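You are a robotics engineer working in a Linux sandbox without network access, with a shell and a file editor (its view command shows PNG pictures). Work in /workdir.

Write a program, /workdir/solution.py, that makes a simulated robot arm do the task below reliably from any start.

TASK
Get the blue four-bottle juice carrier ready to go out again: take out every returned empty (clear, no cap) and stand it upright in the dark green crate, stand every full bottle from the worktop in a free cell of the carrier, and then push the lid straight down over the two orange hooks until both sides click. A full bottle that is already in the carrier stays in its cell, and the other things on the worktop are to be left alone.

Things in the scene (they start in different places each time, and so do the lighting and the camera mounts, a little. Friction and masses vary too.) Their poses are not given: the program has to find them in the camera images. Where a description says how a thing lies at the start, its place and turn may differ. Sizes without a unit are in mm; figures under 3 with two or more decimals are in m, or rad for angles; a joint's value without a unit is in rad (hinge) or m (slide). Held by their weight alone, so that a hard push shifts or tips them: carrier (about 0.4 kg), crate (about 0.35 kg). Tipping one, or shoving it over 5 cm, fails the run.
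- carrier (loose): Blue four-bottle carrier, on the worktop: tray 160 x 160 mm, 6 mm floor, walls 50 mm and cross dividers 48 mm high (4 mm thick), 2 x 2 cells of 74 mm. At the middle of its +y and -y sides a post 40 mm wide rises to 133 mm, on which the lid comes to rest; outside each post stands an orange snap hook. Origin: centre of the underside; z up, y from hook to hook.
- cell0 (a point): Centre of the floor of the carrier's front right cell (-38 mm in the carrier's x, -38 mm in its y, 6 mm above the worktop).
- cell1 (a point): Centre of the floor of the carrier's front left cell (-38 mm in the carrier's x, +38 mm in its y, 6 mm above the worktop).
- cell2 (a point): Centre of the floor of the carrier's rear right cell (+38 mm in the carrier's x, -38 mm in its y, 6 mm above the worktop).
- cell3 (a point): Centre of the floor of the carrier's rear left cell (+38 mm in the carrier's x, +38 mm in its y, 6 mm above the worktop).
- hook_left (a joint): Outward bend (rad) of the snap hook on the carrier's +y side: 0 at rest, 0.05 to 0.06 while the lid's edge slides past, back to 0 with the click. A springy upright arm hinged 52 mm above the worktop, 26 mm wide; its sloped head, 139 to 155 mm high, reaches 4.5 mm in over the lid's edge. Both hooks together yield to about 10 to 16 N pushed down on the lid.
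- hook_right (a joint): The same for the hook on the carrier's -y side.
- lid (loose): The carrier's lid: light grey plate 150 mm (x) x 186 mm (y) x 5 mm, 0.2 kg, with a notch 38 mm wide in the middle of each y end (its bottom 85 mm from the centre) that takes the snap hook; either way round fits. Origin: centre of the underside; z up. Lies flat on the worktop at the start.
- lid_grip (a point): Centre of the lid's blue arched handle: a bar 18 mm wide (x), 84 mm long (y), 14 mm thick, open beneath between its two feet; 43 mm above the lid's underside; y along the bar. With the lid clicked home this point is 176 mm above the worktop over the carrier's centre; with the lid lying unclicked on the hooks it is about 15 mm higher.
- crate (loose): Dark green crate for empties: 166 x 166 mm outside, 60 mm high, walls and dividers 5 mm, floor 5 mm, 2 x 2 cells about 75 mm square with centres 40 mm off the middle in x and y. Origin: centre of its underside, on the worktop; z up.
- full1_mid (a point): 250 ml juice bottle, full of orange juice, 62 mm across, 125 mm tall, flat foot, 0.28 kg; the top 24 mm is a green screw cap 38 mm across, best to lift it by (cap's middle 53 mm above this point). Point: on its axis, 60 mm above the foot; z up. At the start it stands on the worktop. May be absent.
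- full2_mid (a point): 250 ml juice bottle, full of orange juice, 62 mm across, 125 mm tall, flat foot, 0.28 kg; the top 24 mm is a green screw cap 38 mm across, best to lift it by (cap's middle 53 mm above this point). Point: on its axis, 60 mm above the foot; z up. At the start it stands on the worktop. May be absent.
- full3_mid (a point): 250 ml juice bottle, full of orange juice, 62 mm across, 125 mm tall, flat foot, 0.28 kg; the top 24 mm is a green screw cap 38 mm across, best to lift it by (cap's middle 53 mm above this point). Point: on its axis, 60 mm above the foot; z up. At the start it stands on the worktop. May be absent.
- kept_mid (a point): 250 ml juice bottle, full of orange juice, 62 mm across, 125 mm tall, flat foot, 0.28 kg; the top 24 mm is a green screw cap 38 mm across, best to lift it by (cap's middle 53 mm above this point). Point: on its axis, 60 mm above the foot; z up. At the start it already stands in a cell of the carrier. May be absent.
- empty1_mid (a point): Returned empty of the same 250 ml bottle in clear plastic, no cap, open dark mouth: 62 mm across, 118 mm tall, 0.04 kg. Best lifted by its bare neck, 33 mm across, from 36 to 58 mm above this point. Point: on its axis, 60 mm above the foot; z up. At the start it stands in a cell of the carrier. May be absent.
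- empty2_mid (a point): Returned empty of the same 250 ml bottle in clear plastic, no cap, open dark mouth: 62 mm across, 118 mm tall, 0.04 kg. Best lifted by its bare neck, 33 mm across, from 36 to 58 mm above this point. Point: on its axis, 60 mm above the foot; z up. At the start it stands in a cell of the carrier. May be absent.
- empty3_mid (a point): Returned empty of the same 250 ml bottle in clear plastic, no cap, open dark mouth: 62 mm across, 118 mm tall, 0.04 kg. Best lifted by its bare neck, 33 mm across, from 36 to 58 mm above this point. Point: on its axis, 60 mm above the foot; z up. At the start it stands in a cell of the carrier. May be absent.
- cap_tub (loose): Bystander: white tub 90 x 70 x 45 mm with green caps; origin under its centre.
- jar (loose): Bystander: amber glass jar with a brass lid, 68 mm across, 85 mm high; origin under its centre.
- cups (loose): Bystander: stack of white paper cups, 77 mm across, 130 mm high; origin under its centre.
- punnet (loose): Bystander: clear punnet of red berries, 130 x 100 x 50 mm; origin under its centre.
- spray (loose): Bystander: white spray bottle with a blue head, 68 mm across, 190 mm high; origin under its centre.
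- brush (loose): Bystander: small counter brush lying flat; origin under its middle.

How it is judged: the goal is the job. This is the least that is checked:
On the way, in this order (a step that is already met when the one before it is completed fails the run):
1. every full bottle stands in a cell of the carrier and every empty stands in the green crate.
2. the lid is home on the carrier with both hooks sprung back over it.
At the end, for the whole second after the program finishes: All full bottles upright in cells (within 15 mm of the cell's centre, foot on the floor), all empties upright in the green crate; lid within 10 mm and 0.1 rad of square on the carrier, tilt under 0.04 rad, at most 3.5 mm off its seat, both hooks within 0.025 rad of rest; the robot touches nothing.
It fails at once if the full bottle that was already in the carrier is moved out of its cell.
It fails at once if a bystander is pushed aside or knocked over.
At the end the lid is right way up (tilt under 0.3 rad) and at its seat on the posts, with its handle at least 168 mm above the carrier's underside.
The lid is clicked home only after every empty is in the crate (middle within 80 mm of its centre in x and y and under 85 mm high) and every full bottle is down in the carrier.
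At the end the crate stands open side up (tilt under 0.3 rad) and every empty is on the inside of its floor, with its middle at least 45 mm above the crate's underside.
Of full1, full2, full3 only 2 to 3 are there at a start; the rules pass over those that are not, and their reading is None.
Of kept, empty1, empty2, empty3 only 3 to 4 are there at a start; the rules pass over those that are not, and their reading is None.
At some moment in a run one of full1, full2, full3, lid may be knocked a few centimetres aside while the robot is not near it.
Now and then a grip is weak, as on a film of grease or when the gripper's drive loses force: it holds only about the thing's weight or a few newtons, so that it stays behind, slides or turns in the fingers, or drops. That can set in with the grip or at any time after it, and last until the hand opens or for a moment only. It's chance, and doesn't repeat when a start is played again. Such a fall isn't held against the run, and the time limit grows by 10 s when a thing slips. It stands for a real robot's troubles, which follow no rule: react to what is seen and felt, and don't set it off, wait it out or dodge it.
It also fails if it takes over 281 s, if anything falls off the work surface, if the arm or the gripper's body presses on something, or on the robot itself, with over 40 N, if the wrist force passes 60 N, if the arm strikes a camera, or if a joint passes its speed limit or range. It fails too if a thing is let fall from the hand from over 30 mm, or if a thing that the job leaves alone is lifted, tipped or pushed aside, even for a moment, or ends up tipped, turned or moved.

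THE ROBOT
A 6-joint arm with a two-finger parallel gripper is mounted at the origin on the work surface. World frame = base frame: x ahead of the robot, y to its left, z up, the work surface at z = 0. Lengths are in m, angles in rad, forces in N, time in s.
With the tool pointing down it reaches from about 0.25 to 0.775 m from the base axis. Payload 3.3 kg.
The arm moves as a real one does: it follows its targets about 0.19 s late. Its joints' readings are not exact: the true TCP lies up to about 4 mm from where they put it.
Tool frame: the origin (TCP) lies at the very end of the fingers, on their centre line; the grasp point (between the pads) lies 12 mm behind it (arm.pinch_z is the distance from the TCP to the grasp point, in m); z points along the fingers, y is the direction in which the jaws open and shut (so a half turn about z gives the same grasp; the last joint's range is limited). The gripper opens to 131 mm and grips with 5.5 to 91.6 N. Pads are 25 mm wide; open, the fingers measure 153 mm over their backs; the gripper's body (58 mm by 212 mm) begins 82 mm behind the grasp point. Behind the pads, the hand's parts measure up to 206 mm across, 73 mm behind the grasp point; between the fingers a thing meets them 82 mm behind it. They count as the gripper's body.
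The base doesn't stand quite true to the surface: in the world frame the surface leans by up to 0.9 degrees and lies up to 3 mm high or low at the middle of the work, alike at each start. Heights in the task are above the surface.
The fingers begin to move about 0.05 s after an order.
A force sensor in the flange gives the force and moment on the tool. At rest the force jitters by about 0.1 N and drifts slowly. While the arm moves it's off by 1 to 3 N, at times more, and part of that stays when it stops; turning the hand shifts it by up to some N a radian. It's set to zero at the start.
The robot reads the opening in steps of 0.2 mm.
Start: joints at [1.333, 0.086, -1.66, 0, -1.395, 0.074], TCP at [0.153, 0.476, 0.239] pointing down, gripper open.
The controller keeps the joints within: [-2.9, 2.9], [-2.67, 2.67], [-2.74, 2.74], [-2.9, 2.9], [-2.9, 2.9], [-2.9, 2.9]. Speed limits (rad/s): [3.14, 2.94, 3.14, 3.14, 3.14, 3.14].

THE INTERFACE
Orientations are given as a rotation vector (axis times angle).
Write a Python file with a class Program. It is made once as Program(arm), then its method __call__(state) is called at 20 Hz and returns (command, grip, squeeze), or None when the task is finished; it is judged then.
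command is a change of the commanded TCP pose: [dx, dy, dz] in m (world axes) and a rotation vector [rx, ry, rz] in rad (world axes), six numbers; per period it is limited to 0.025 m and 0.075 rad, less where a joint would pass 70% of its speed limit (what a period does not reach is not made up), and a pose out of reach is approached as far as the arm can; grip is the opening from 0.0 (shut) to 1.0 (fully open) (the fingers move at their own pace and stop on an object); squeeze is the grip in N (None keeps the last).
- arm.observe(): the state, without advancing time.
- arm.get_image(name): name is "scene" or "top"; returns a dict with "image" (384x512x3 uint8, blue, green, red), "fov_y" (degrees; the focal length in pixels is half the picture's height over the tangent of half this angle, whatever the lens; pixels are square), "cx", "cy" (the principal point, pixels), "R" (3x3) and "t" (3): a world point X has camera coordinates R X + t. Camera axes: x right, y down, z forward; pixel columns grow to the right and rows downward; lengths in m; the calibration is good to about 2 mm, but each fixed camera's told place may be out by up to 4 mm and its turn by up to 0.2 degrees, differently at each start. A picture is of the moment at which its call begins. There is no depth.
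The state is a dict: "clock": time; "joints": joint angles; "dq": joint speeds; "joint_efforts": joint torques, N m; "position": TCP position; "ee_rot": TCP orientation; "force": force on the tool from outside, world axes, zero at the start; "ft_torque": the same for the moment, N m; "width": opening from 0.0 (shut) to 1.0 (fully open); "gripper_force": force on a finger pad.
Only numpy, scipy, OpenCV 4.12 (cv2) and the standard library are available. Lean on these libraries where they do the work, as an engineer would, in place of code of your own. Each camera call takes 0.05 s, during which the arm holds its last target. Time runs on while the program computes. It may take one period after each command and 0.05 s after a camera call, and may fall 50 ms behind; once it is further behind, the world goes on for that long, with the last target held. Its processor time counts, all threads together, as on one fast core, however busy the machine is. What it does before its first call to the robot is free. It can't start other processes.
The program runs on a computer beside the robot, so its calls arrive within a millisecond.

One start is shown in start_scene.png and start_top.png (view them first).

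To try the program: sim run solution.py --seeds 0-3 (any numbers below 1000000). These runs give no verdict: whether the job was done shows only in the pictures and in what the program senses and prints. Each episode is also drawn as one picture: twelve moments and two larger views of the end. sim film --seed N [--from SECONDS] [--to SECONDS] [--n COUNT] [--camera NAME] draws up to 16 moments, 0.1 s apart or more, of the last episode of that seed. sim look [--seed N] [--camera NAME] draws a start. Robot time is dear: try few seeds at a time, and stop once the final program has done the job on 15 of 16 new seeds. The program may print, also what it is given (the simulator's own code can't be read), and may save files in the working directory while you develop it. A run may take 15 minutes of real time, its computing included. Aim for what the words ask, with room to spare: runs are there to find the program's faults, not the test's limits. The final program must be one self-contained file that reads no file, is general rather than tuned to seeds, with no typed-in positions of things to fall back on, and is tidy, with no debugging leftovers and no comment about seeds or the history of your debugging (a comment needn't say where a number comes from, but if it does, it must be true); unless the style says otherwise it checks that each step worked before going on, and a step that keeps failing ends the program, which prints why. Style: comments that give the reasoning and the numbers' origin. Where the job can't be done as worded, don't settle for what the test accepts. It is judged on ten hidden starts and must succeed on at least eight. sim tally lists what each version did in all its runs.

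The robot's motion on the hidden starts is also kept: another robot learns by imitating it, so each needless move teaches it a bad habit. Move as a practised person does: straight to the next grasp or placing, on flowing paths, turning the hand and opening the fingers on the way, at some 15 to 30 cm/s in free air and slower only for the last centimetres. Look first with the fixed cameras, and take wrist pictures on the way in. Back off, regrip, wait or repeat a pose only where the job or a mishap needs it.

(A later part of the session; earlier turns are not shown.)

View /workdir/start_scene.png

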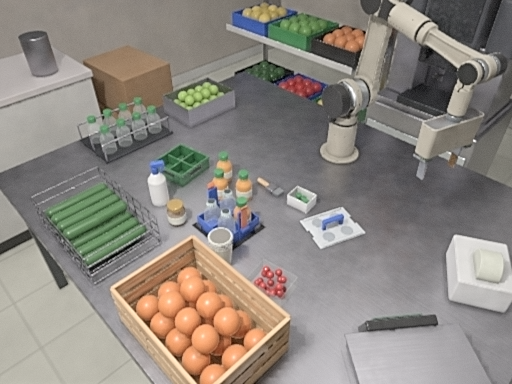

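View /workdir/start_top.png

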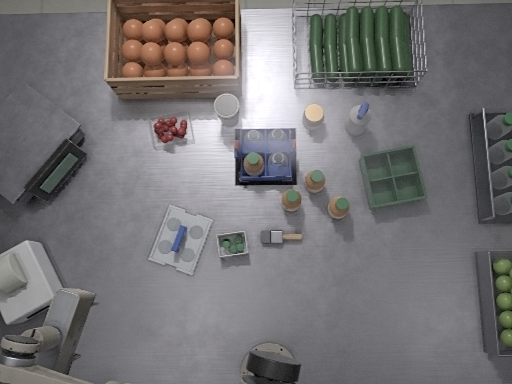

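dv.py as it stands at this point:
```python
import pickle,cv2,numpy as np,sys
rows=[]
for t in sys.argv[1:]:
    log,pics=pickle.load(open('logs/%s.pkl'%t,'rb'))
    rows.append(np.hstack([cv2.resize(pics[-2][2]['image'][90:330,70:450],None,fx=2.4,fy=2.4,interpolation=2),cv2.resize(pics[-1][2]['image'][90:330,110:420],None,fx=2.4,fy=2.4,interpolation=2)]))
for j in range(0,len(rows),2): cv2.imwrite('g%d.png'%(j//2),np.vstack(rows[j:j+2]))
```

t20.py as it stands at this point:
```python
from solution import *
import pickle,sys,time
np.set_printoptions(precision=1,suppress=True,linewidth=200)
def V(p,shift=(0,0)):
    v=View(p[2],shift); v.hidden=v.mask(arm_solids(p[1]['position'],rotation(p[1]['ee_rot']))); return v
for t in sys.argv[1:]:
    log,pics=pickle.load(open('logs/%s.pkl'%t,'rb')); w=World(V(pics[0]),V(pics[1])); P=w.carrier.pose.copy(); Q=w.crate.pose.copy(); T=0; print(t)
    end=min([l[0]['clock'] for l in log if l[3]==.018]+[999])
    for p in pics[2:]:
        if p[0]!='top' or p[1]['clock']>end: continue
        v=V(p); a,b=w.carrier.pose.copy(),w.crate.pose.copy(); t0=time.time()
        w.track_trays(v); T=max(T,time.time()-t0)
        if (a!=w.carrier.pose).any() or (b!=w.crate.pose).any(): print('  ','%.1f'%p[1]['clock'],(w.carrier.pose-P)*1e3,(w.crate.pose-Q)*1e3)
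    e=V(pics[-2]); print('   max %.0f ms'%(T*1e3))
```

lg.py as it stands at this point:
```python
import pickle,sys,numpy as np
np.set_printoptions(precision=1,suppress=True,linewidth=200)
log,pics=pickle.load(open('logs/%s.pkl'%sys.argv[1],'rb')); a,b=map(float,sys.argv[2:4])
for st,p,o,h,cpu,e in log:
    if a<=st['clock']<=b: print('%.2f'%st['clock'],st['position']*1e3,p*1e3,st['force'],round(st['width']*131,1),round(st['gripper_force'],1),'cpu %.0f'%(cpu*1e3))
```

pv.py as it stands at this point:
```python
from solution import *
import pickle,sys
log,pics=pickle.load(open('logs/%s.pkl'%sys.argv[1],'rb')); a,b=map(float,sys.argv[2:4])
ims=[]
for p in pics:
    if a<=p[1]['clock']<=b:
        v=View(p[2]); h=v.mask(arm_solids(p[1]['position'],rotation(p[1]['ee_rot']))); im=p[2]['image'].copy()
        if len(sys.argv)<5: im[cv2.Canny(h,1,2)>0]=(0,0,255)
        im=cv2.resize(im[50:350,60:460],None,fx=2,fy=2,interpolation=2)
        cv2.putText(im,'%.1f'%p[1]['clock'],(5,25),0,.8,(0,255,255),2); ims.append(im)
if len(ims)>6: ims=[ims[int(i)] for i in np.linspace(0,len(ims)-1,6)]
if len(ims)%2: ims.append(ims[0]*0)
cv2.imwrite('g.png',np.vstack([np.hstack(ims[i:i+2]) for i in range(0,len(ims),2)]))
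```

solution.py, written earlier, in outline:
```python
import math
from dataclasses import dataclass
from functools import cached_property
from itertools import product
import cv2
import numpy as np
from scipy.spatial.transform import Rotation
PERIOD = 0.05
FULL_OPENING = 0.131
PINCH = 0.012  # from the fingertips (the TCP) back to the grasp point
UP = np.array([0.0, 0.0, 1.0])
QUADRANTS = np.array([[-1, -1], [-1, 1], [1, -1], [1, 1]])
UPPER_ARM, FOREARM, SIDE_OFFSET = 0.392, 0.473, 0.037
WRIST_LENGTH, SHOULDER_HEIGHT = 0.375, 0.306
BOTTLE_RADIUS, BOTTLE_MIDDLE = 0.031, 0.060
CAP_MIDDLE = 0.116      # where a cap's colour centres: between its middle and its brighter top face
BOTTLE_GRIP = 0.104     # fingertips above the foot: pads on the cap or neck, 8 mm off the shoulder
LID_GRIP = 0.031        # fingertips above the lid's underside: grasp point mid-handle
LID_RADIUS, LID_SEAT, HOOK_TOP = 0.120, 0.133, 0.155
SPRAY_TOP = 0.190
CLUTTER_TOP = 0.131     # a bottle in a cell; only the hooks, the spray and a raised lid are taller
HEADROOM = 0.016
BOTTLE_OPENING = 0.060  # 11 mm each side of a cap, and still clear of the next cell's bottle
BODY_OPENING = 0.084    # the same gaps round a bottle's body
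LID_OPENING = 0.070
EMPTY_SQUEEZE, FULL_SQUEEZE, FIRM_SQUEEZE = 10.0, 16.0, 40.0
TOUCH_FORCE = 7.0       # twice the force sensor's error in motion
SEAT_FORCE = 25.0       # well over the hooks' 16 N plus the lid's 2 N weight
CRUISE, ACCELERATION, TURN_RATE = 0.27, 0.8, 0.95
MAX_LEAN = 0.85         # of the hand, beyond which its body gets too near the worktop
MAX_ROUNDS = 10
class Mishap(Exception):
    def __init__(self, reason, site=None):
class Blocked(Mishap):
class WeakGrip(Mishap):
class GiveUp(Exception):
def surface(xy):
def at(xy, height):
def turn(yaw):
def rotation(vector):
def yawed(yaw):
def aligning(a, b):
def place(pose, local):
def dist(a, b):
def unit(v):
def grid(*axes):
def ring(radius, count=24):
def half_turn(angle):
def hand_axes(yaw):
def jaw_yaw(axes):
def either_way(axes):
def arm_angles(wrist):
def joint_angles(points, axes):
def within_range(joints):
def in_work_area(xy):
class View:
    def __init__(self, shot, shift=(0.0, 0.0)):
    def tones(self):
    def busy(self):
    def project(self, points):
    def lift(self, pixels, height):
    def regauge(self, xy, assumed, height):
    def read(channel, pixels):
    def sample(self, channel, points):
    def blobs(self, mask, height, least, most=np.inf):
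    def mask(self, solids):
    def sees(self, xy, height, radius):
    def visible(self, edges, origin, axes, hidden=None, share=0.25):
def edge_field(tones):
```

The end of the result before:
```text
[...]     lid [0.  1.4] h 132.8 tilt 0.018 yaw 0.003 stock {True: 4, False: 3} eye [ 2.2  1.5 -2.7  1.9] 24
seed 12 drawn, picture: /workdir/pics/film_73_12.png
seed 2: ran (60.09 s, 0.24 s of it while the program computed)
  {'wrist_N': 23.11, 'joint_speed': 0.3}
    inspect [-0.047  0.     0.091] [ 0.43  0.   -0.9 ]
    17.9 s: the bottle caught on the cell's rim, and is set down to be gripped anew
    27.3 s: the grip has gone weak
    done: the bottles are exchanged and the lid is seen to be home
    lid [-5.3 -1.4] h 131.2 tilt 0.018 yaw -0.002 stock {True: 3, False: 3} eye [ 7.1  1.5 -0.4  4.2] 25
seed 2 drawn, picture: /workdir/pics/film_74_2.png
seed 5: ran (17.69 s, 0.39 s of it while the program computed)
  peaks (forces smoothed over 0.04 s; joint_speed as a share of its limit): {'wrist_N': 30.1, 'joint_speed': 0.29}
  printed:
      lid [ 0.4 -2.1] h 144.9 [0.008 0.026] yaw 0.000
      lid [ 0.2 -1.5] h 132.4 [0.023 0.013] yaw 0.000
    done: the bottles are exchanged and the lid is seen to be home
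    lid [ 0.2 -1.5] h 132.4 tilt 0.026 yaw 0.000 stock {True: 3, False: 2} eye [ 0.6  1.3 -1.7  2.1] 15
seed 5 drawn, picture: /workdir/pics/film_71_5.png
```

```bash
cd /workdir && python dv.py r8 r2 r12; cat > ev.py <<'E'
import pickle,numpy as np,sys
np.set_printoptions(precision=1,suppress=True,linewidth=200)
log,pics=pickle.load(open('logs/%s.pkl'%sys.argv[1],'rb'))
last=None
for st,p,o,h,cpu,e in log:
    if (h,o)!=last or cpu>.25: print('%.2f'%st['clock'],st['position']*1e3,st['force'],h,o,e*1e3,'cpu %.2f'%cpu)
    last=h,o
print(log[-1][0]['clock'])
E
python ev.py r12 | tail -32; python t20.py r2;python ev.py r2 | tail -8
```

View /workdir/g0.png

```text
0.00 [153.3 475.7 238.1] [0. 0. 0.] None 0.06 [ 2.2  3.7 -0.4  0.2] cpu 0.33
3.61 [651.   93.7 113. ] [-0.6  0.5  0.2] None 0.0 [2.8 5.5 0.1 0.1] cpu 0.00
3.91 [651.4  93.4 111.6] [-1.1  0.6  2.7] 0.033 0.0 [2.8 5.5 0.1 0.1] cpu 0.01
8.61 [ 500.4 -441.1  108.9] [-0.9  0.7  0.2] None 0.06 [2.8 5.5 0.1 0.1] cpu 0.00
11.26 [ 636.9 -105.2  106.1] [-1.  -0.6 -0.3] None 0.0 [2.8 5.5 0.1 0.1] cpu 0.00
11.51 [ 637.5 -104.8  104.5] [-1.6 -0.5  3.4] 0.038 0.0 [2.8 5.5 0.1 0.1] cpu 0.01
14.66 [653.1  96.5 120. ] [-3.2 -4.7 27. ] None 0.06 [2.8 5.5 0.1 0.1] cpu 0.00
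16.46 [578.1 109.8 112.6] [-1.   0.6 -0.2] None 0.0 [ 2.6  4.9 -0.6  0.4] cpu 0.00
16.76 [578.4 110.  111.6] [-0.   0.2  3.8] 0.033 0.0 [ 2.4  3.8 -1.5  1. ] cpu 0.01
26.66 [ 214.  -196.9  111.3] [-0.8  0.1  0.5] None 0.06 [ 2.4  3.8 -1.5  1. ] cpu 0.00
29.71 [ 124.3 -451.4  220.5] [-1.5  0.3 -0.1] None 0.06 [ 2.6  2.4 -1.9  2.9] cpu 3.14
33.58 [ 482.3 -452.5  220.4] [-0.8  0.1 -0.9] None 0.06 [ 2.6  2.4 -1.9  2.9] cpu 2.78
37.42 [ 125.7 -452.3  220.3] [-0.8 -0.4  0.1] None 0.06 [ 2.5  2.2 -2.   3.1] cpu 2.71
41.52 [ 240.9 -171.5  105.2] [-1.7  0.1  0.1] None 0.0 [ 2.5  2.1 -2.1  3.2] cpu 0.00
41.83 [ 241.4 -171.4  103.9] [-2.9  0.2  4.8] 0.033 0.0 [ 2.7  2.  -1.9  3.3] cpu 0.01
45.48 [ 434.4 -424.6  108.9] [-1.  -0.2 -0.2] None 0.06 [ 2.7  2.  -1.9  3.3] cpu 0.00
47.88 [ 504.5 -154.1  105.2] [-1.6  0.3  1. ] None 0.0 [ 2.7  2.  -1.9  3.3] cpu 0.00
48.12 [ 505.  -153.8  104.1] [-1.6 -0.1  3.2] 0.038 0.0 [ 2.4  1.8 -2.3  3.2] cpu 0.01
51.67 [589.9 108.5 112.6] [-1.2 -0.  -2.9] None 0.06 [ 2.4  1.8 -2.3  3.2] cpu 0.00
53.48 [594.2 187.9 113.3] [-1.  -0.1 -0.2] None 0.0 [ 2.3  1.6 -2.7  3. ] cpu 0.00
53.77 [594.6 188.3 111.8] [-1.3  0.5  2.8] 0.033 0.0 [ 2.2  1.4 -2.8  2.9] cpu 0.01
58.83 [ 418.7 -502.2  108.7] [-1.   0.8 -0.5] None 0.06 [ 2.2  1.4 -2.8  2.9] cpu 0.00
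61.98 [ 605.8 -260.   105.2] [-0.4 -1.3 -0.5] None 0.0 [ 2.   1.8 -2.5  2.4] cpu 0.00
62.23 [ 606.2 -259.9  103.8] [-1.2 -0.6  2.7] 0.038 0.0 [ 2.1  1.9 -2.3  2.4] cpu 0.00
66.28 [594.  185.5 112.8] [-0.  0. -3.] None 0.06 [ 2.1  1.9 -2.3  2.4] cpu 0.00
66.42 [594.3 185.6 112.6] [-0.4 -0.5 -0.2] None 0.07 [ 2.1  1.7 -2.5  2.2] cpu 0.04
69.62 [419.9 441.9  35.5] [ 0.3 -0.8  0.2] None 0.0 [ 2.1  1.7 -2.5  2.2] cpu 0.00
70.03 [420.  442.1  33.8] [ 0.2 -1.2  4.4] 0.018 0.0 [ 2.2  1.7 -2.6  2.1] cpu 0.00
74.47 [630.3 145.3 164.8] [-7.6 -1.7 25. ] None 0.07 [ 2.2  1.6 -2.7  2. ] cpu 0.00
76.08 [580.3 230.6 220.7] [-1.3 -0.5 -0.5] None 0.07 [ 2.2  1.5 -2.7  1.9] cpu 0.34
76.075
r2
   17.8 [-13.2 -26.8 120. ] [0. 0. 0.]
   max 64 ms
45.83 [ 662.9 -156.3  104.3] [-0.4 -0.5  2.5] 0.038 0.0 [ 7.1  1.7 -0.2  4.4] cpu 0.01
48.98 [602.9  25.5 111.8] [-0.   0.4 -3. ] None 0.06 [ 7.1  1.7 -0.2  4.4] cpu 0.00
49.12 [603.   25.1 111.8] [-0.2  0.5 -0.5] None 0.07 [ 7.1  1.6 -0.3  4.3] cpu 0.03
52.02 [511.3 356.3  35. ] [ 0.5 -0.   0.2] None 0.0 [ 7.1  1.6 -0.3  4.3] cpu 0.00
52.42 [511.3 356.5  33.4] [0.5 0.1 3.7] 0.018 0.0 [ 7.1  1.6 -0.3  4.1] cpu 0.00
56.48 [561.2  -9.1 161.7] [-2.3  1.  23.1] None 0.07 [ 7.1  1.6 -0.2  4.2] cpu 0.00
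58.42 [471.2 145.5 221.2] [ 0.6 -0.3  0.1] None 0.07 [ 7.1  1.5 -0.4  4.2] cpu 0.41
58.425
```

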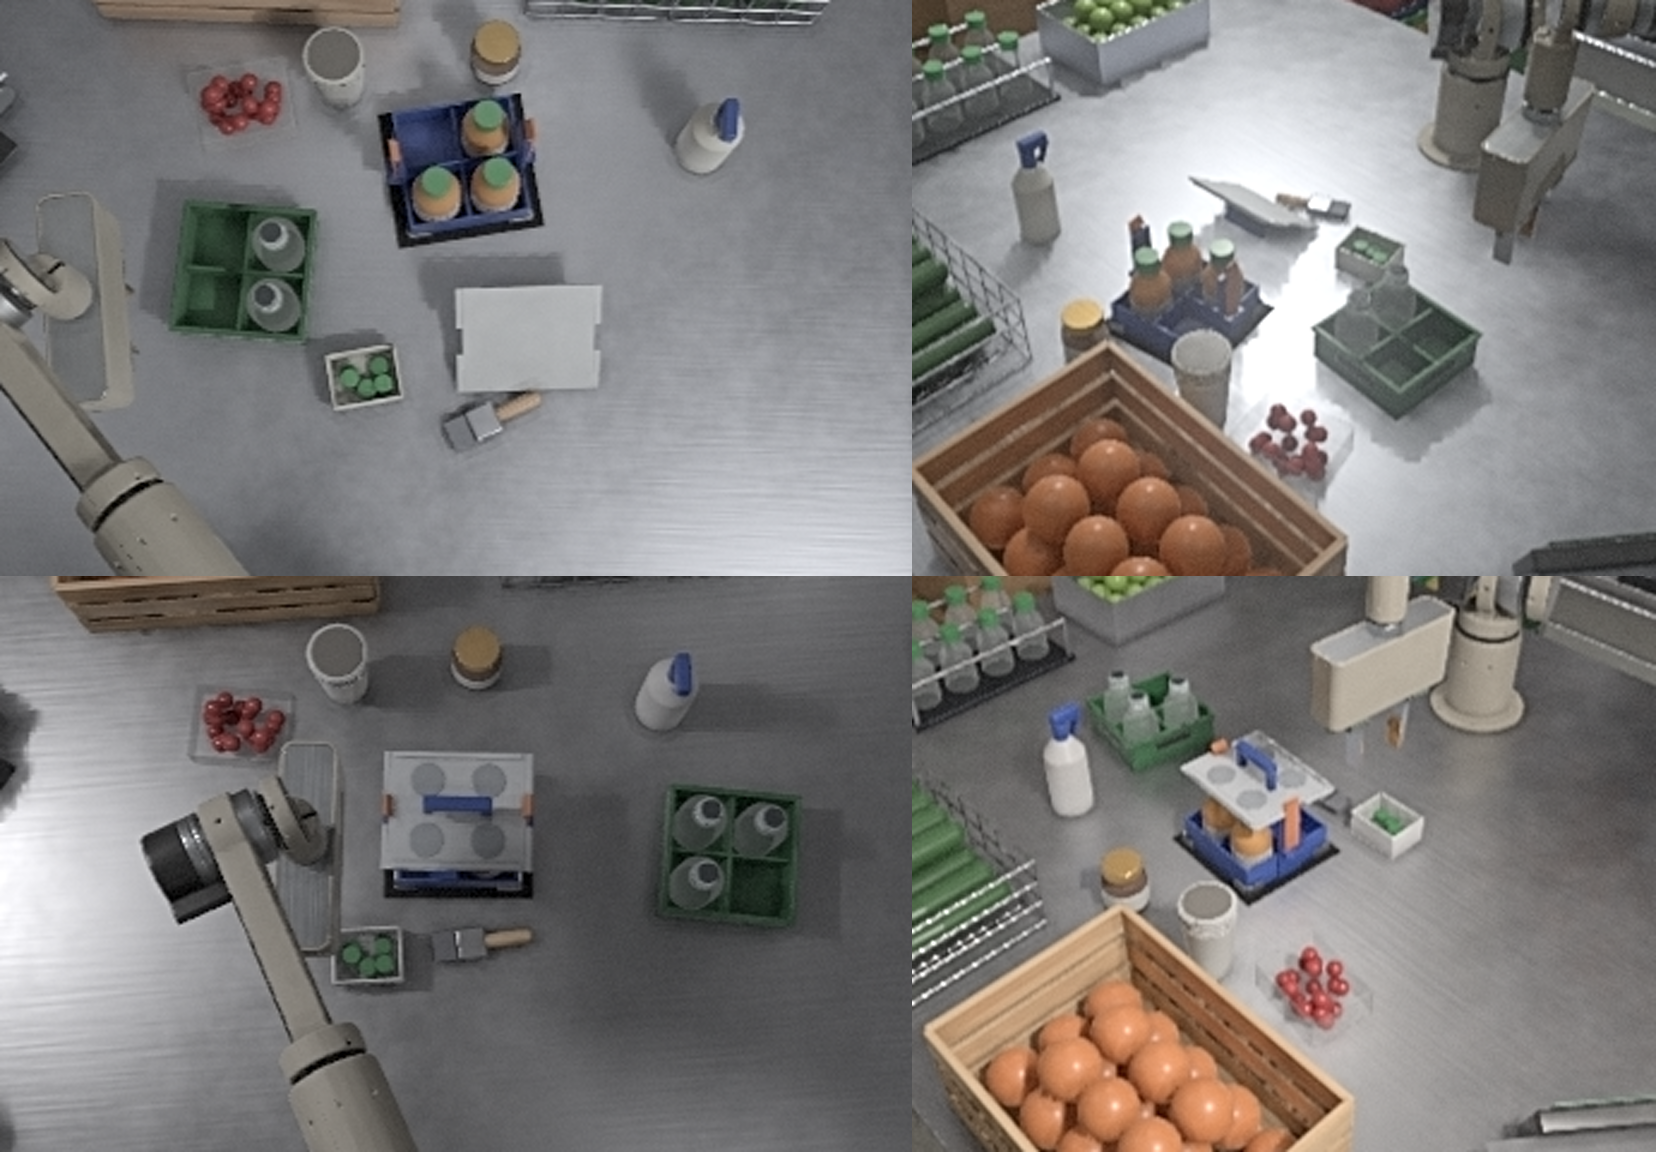

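```bash
cd /workdir && python lg.py r12 13.6 15 | awk 'NR%2'; python t20.py r12; python lg.py r12 16.4 17.4 | awk 'NR%2'; python - <<'E'
from solution import *
import pickle
np.set_printoptions(precision=1,suppress=True,linewidth=200)
log,pics=pickle.load(open('logs/r12.pkl','rb')); h=HandEye()
for p in pics:
    ax=rotation(p[1]['ee_rot'])
    if p[0]=='top' and ax[2,2]<-.999:
        n=len(h.sightings); h.sight(View(p[2]),p[1]['position'],ax)
        if len(h.sightings)>n: print('%.1f'%p[1]['clock'],p[1]['position']*1e3,h.sightings[-1][1]*1e3,np.sqrt(np.diag(np.linalg.inv(h.sightings[-1][2])))*1e3,h.offset([.62,.12])*1e3)
E
python pv.py r12 14.5 30 n
```

View /workdir/g.png

```text
13.61 [651.4  95.5 243.2] [650.8  96.3 183.3] [ 0.8  0.4 -3.3] 37.1 16.0 cpu 0
13.71 [651.3  96.5 218.3] [650.8  96.3 166.6] [-2.  -1.2 -2.9] 37.1 16.0 cpu 0
13.81 [650.9  96.8 195. ] [650.8  96.3 156.8] [-0.6 -0.  -3. ] 37.1 16.0 cpu 0
13.91 [650.4  96.7 176.8] [650.8  96.3 149.7] [-1.6 -0.2 -2.4] 37.1 16.0 cpu 0
14.01 [650.7  96.8 164.2] [650.8  96.3 142.7] [-0.2  0.2 -3.2] 37.1 16.0 cpu 0
14.11 [651.1  96.9 154.9] [650.8  96.3 135.7] [ 0.4  0.4 -2. ] 37.1 16.0 cpu 0
14.21 [651.3  96.9 146.9] [650.8  96.3 128.7] [ 0.8  0.2 -3.4] 37.1 16.0 cpu 0
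14.31 [651.2  96.9 139.2] [650.8  96.3 121.7] [-2.   0.  -3.1] 37.1 16.0 cpu 0
14.41 [651.   96.8 131.7] [650.8  96.3 115.2] [-1.  -0.7 -2.9] 37.1 16.0 cpu 0
14.51 [650.9  96.8 124.4] [650.8  96.3 111.7] [-1.5  0.5 -3.2] 37.1 16.0 cpu 2
14.61 [652.6  96.6 120.1] [650.8  96.3 120.1] [-1.  -4.4 23.6] 37.1 16.0 cpu 1
14.71 [653.2  96.5 120. ] [650.8  96.3 120.1] [-3.  -4.9 26.3] 37.1 16.1 cpu 17
14.86 [652.4  96.5 118.9] [650.8  96.3 121.3] [-0.5 -0.1  1.4] 57.1 0.0 cpu 0
14.96 [651.8  96.6 118.9] [650.8  96.3 127.4] [-0.8 -0.5  0.3] 59.7 0.0 cpu 0
r12
   22.1 [ 11.6   0.8 111.1] [0. 0. 0.]
   26.7 [ 11.6   0.8 111.1] [  9.2  -2.8 -53.3]
   max 32 ms
16.41 [578.  109.8 113.5] [577.7 109.7 110.2] [-0.9  0.3 -0.1] 60.0 0.0 cpu 0
16.51 [578.2 109.9 112.2] [577.7 109.7 110.2] [-1.1  0.6  0.4] 60.0 0.0 cpu 24
16.66 [578.6 110.  111.8] [577.7 109.7 110.2] [0.2 0.3 1.7] 34.7 0.4 cpu 0
16.76 [578.4 110.  111.6] [577.7 109.7 110.5] [-0.   0.2  3.8] 33.3 9.9 cpu 9
16.86 [578.4 110.  111.5] [577.7 109.7 113.6] [-0.1  0.2  4.3] 33.3 9.9 cpu 0
16.96 [578.4 110.  111.6] [577.7 109.7 123.5] [0.1 0.1 4.2] 33.3 9.9 cpu 0
17.06 [577.9 109.8 111.7] [577.7 109.7 141.5] [ 3.3 -1.   2.6] 33.3 10.1 cpu 0
17.16 [574.6 109.1 117.3] [577.7 109.7 166. ] [-0.5 -1.1 -3.8] 33.3 10.0 cpu 0
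17.26 [574.9 109.3 134.4] [577.7 109.7 192.9] [-0.6 -0.9 -2.2] 33.3 9.8 cpu 0
17.36 [576.2 109.7 157.5] [577.7 109.7 219.9] [-0.6 -0.1 -1.6] 33.3 9.8 cpu 0
0.0 [153.3 475.7 238.1] [2.6 4.5] [2.3 2. ] [2.2 3.7 0. ]
0.7 [163.2 469.4 238.3] [2.3 4.9] [3.  1.9] [2.3 4.2 0. ]
0.9 [202.8 438.6 235.1] [2.6 5.1] [2.6 2. ] [2.4 4.4 0. ]
1.2 [265.6 391.5 230.3] [3.4 6.3] [2.6 1.7] [2.6 4.9 0. ]
1.5 [318.1 349.8 225.9] [3.9 7.8] [3.3 1.9] [2.8 5.5 0. ]
14.7 [653.2  96.5 120. ] [ 1.9 -3.8] [2.7 2.7] [2.8 4.9 0. ]
16.5 [578.2 109.9 112.2] [2.8 0.8] [2.4 1.7] [2.8 3.7 0. ]
28.5 [ 124.7 -351.6  220. ] [-1.6  0.2] [8.5 2.7] [3.  2.9 0. ]
29.7 [ 124.3 -451.4  220.5] [-1.9  1.6] [8.5 2.4] [3.1 2.5 0. ]
37.4 [ 125.7 -452.3  220.3] [-2.8  1.6] [7.8 2.3] [3.1 2.3 0. ]
39.3 [ 124.5 -452.5  220.4] [-2.2  1.5] [8.2 2.4] [3.1 2.2 0. ]
41.6 [ 241.1 -171.5  104.6] [2.  1.3] [1.9 2.2] [3.3 2.2 0. ]
47.9 [ 504.7 -154.   104.7] [1.  0.6] [2.1 1.5] [3.1 1.9 0. ]
51.7 [590.1 108.5 112.3] [ 2.3 -1.4] [2.4 2.1] [3.  1.6 0. ]
53.5 [594.3 188.  112.6] [1.7 1. ] [3.3 2. ] [2.9 1.5 0. ]
60.3 [ 478.6 -429.3  235.3] [0.6 3. ] [1.5 1.2] [2.7 1.7 0. ]
60.6 [ 522.8 -370.1  235.5] [1.1 1. ] [1.4 1.5] [2.6 1.8 0. ]
62.0 [ 605.9 -260.   104.6] [2.  1.9] [1.5 2.1] [2.7 1.9 0. ]
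66.3 [594.1 185.6 112.6] [1.8 0.7] [3.7 1.7] [2.7 1.7 0. ]
69.7 [419.9 442.   34.9] [4. 2.] [2.1 2.8] [2.8 1.6 0. ]
72.7 [585.8 208.5 232.3] [1.1 0.9] [2.8 1.8] [2.7 1.5 0. ]
72.9 [608.2 175.2 225. ] [4.1 1.2] [2.7 1.7] [2.8 1.5 0. ]
74.6 [631.1 145.6 163.9] [3.5 0.7] [2.9 1.8] [2.8 1.4 0. ]
76.1 [580.3 230.6 220.7] [1.8 0.9] [3.1 2. ] [2.8 1.4 0. ]
76.3 [580.2 231.1 220.5] [1.1 0.9] [3.2 2.1] [2.7 1.3 0. ]
```

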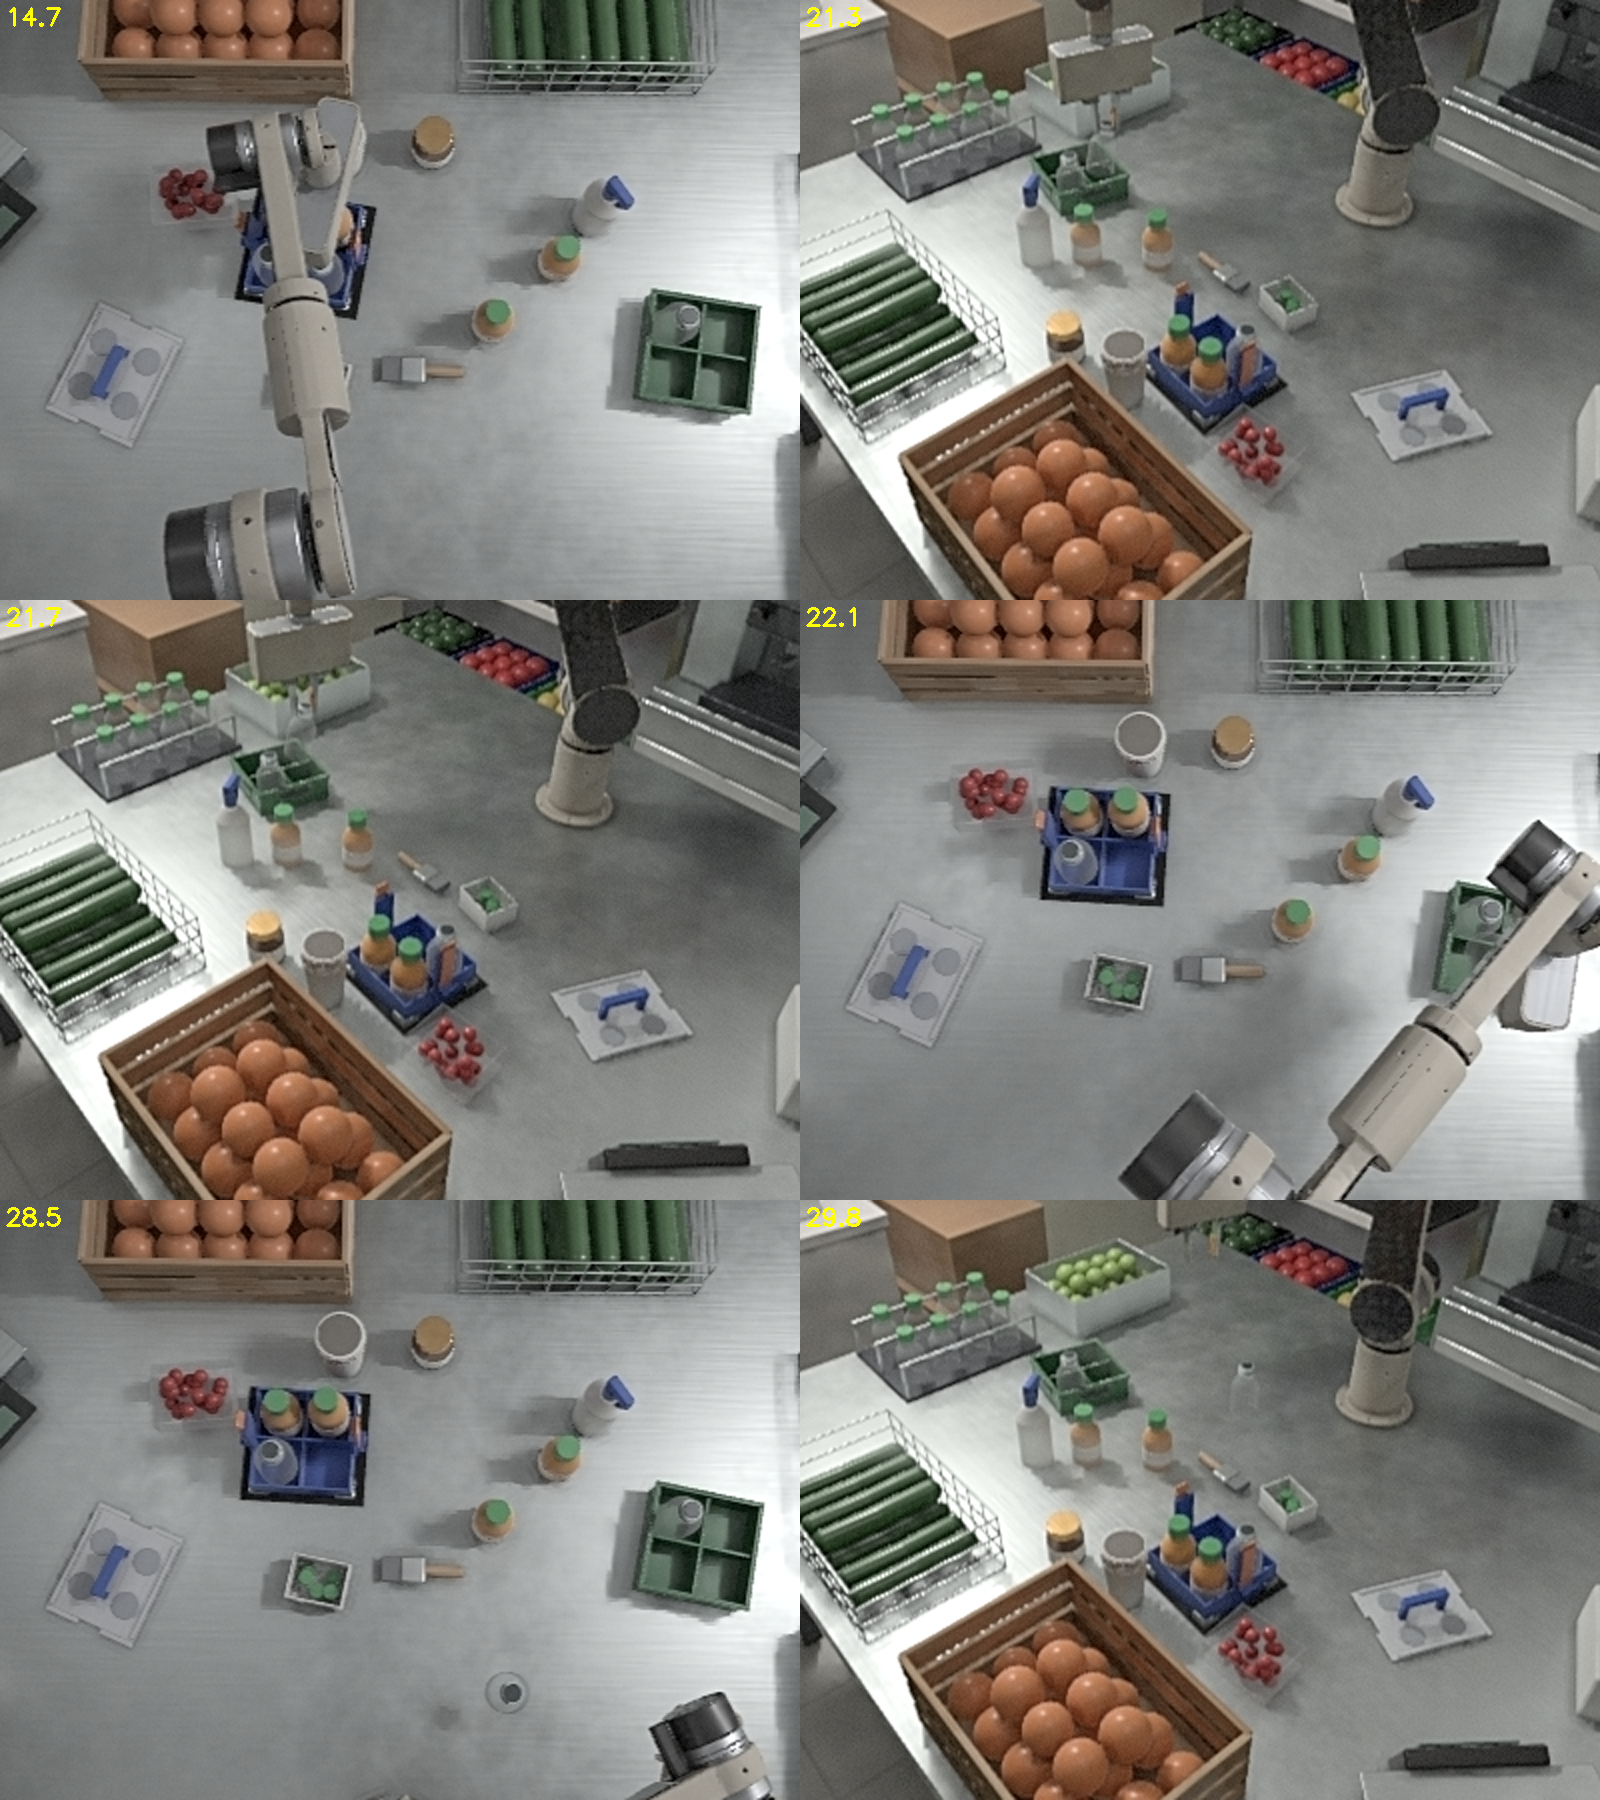

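```bash
cd /workdir && P=$(sim film --seed 12 --from 17 --to 20.75 --n 16 --camera top | cut -d' ' -f2); python - $P <<'E'
import cv2,numpy as np,sys
im=cv2.imread(sys.argv[1])
fr=[im[r*225:(r+1)*225,c*300:(c+1)*300] for r in range(4) for c in range(4)]
cr=[cv2.resize(f[70:135,95:160],None,fx=5,fy=5,interpolation=2) for f in fr]
cv2.imwrite('g.png',np.vstack([np.hstack(cr[i:i+4]) for i in (0,4,8,12)]))
E
cat > t26.py <<'E'
from solution import *
import pickle,sys
np.set_printoptions(precision=1,suppress=True,linewidth=250)
D={}
for t in sys.argv[1:]:
    log,pics=pickle.load(open('logs/%s.pkl'%t,'rb')); h=HandEye(); S=[]
    for p in pics:
        ax=rotation(p[1]['ee_rot'])
        if p[0]=='top' and ax[2,2]<-.999:
            n=len(h.sightings); h.sight(View(p[2]),p[1]['position'],ax)
            if len(h.sightings)>n: S.append((p[1]['clock'],p[1]['position'],np.linalg.norm(p[1]['dq']),*h.sightings[-1][1:]))
    D[t]=S
    late=[s for s in S if s[0]>6]; ref=np.median([s[3] for s in late],0) if late else 0
    print(t,ref*1e3,' '.join('%.1f(%.0f,%.0f)'%(s[0],*((s[3]-ref)*1e3)) for s in S if s[0]<6))
pickle.dump(D,open('dev/sight.pkl','wb'))
E
python t26.py s0 s3 s6 s7 r1 r2 r4 r8 r9 r10 r12 r5 r11 r13 r14 r15
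```

View /workdir/g.png

```text
s0 [6.1 1. ] 0.0(-1,3) 0.8(-2,4) 1.0(-2,3) 1.3(-0,2) 1.6(-1,2) 1.9(-1,2) 2.1(-0,1) 2.5(-1,1) 3.2(-1,1)
s3 [ 2.4 -2.4] 0.0(-2,3) 0.5(-2,3) 0.8(-2,3) 1.1(-2,3) 1.4(-0,2) 1.7(-0,2) 1.9(0,2) 2.2(0,2) 2.5(1,1) 2.8(1,0) 3.6(1,0)
s6 [ 1.  -1.3] 0.0(-2,0) 0.8(-3,1) 1.1(-3,1) 1.3(-3,1) 1.6(-2,1) 1.9(-2,1) 2.2(-2,1) 2.4(-0,0) 3.5(0,-2)
s7 [-0.2 -0.6] 0.0(-2,1) 0.6(-2,1) 0.9(-2,1) 1.2(-2,1) 1.4(-2,1) 1.7(-2,1) 2.0(-0,1) 2.3(-0,-0) 3.1(0,-1)
r1 [-1.1  5.8] 0.0(-2,4) 0.7(-3,4) 1.0(-3,4) 1.3(1,3) 1.6(2,2) 1.8(1,3) 2.1(1,2) 2.4(2,1) 2.7(-0,1) 3.5(-0,3)
r2 [7.1 1.1] 0.0(-1,3) 0.5(-2,3) 0.8(-2,4) 1.1(-2,4) 1.4(1,3) 1.6(-1,2) 1.9(-1,2) 2.2(-0,2) 2.5(-0,1) 2.8(-0,1) 3.6(0,0)
r4 [-1.2 -1.5] 0.0(-0,3) 0.8(-0,3) 1.0(-0,2) 1.3(0,2) 1.6(1,1) 1.9(-0,1) 2.1(0,1) 2.4(-0,1) 2.7(0,-0) 3.0(-2,1) 3.8(-2,2)
r8 [ 2.3 -2. ] 0.0(0,3) 0.8(-1,4) 1.1(-2,4) 1.4(-0,3) 1.6(0,3) 1.9(-0,2) 2.1(-0,2) 2.5(0,2) 2.7(1,1) 3.0(-1,0) 3.3(-3,-0)
r9 [6.6 0.7] 0.0(-0,3) 0.7(-1,4) 1.0(-2,4) 1.3(-0,3) 1.6(0,3) 1.9(1,3) 2.1(0,3) 2.4(-0,2) 2.7(-2,2) 3.0(-1,1) 3.8(0,-1)
r10 [ 3.  -0.6] 0.0(-0,3) 0.8(-1,3) 1.1(-2,2) 1.3(-1,2) 1.6(2,1) 1.9(-0,1) 2.2(0,1) 2.5(-0,0) 3.2(1,1)
r12 [1.7 1. ] 0.0(1,4) 0.7(1,4) 0.9(1,4) 1.2(2,5) 1.5(2,7)
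r5 [0.4 0.9] 0.0(-0,3) 0.8(1,4) 1.1(0,3) 1.4(-1,2) 1.7(-1,3) 2.0(0,1) 2.4(0,1) 2.6(0,1) 3.0(1,-1)
r11 [-4.3 -0.1] 0.0(0,2) 0.8(-1,4) 1.1(-1,4) 1.4(-2,3) 1.8(0,4) 2.1(-0,2) 2.5(1,3) 2.9(1,3) 3.2(2,2) 3.6(2,1) 3.9(1,1) 5.6(0,-2)
r13 [4.8 2.4] 0.0(-2,1) 0.9(-2,0) 1.2(-1,1) 1.7(-0,2) 3.4(1,0)
r14 [-0.8  4.1] 0.0(-3,1) 0.9(-2,1) 1.2(-3,1) 1.6(-3,1) 1.9(-2,1) 2.2(-2,1) 2.6(-0,-1) 3.0(1,-1) 3.3(1,-1) 3.6(1,-2) 5.6(0,-3)
r15 [0.7 2.9] 0.0(-2,2) 0.8(-3,4) 1.1(-4,4) 1.3(-4,5) 1.6(-2,5) 1.9(-1,4) 2.2(1,3) 2.5(-1,4) 2.7(-1,2) 3.0(0,2) 3.3(-0,0)
```

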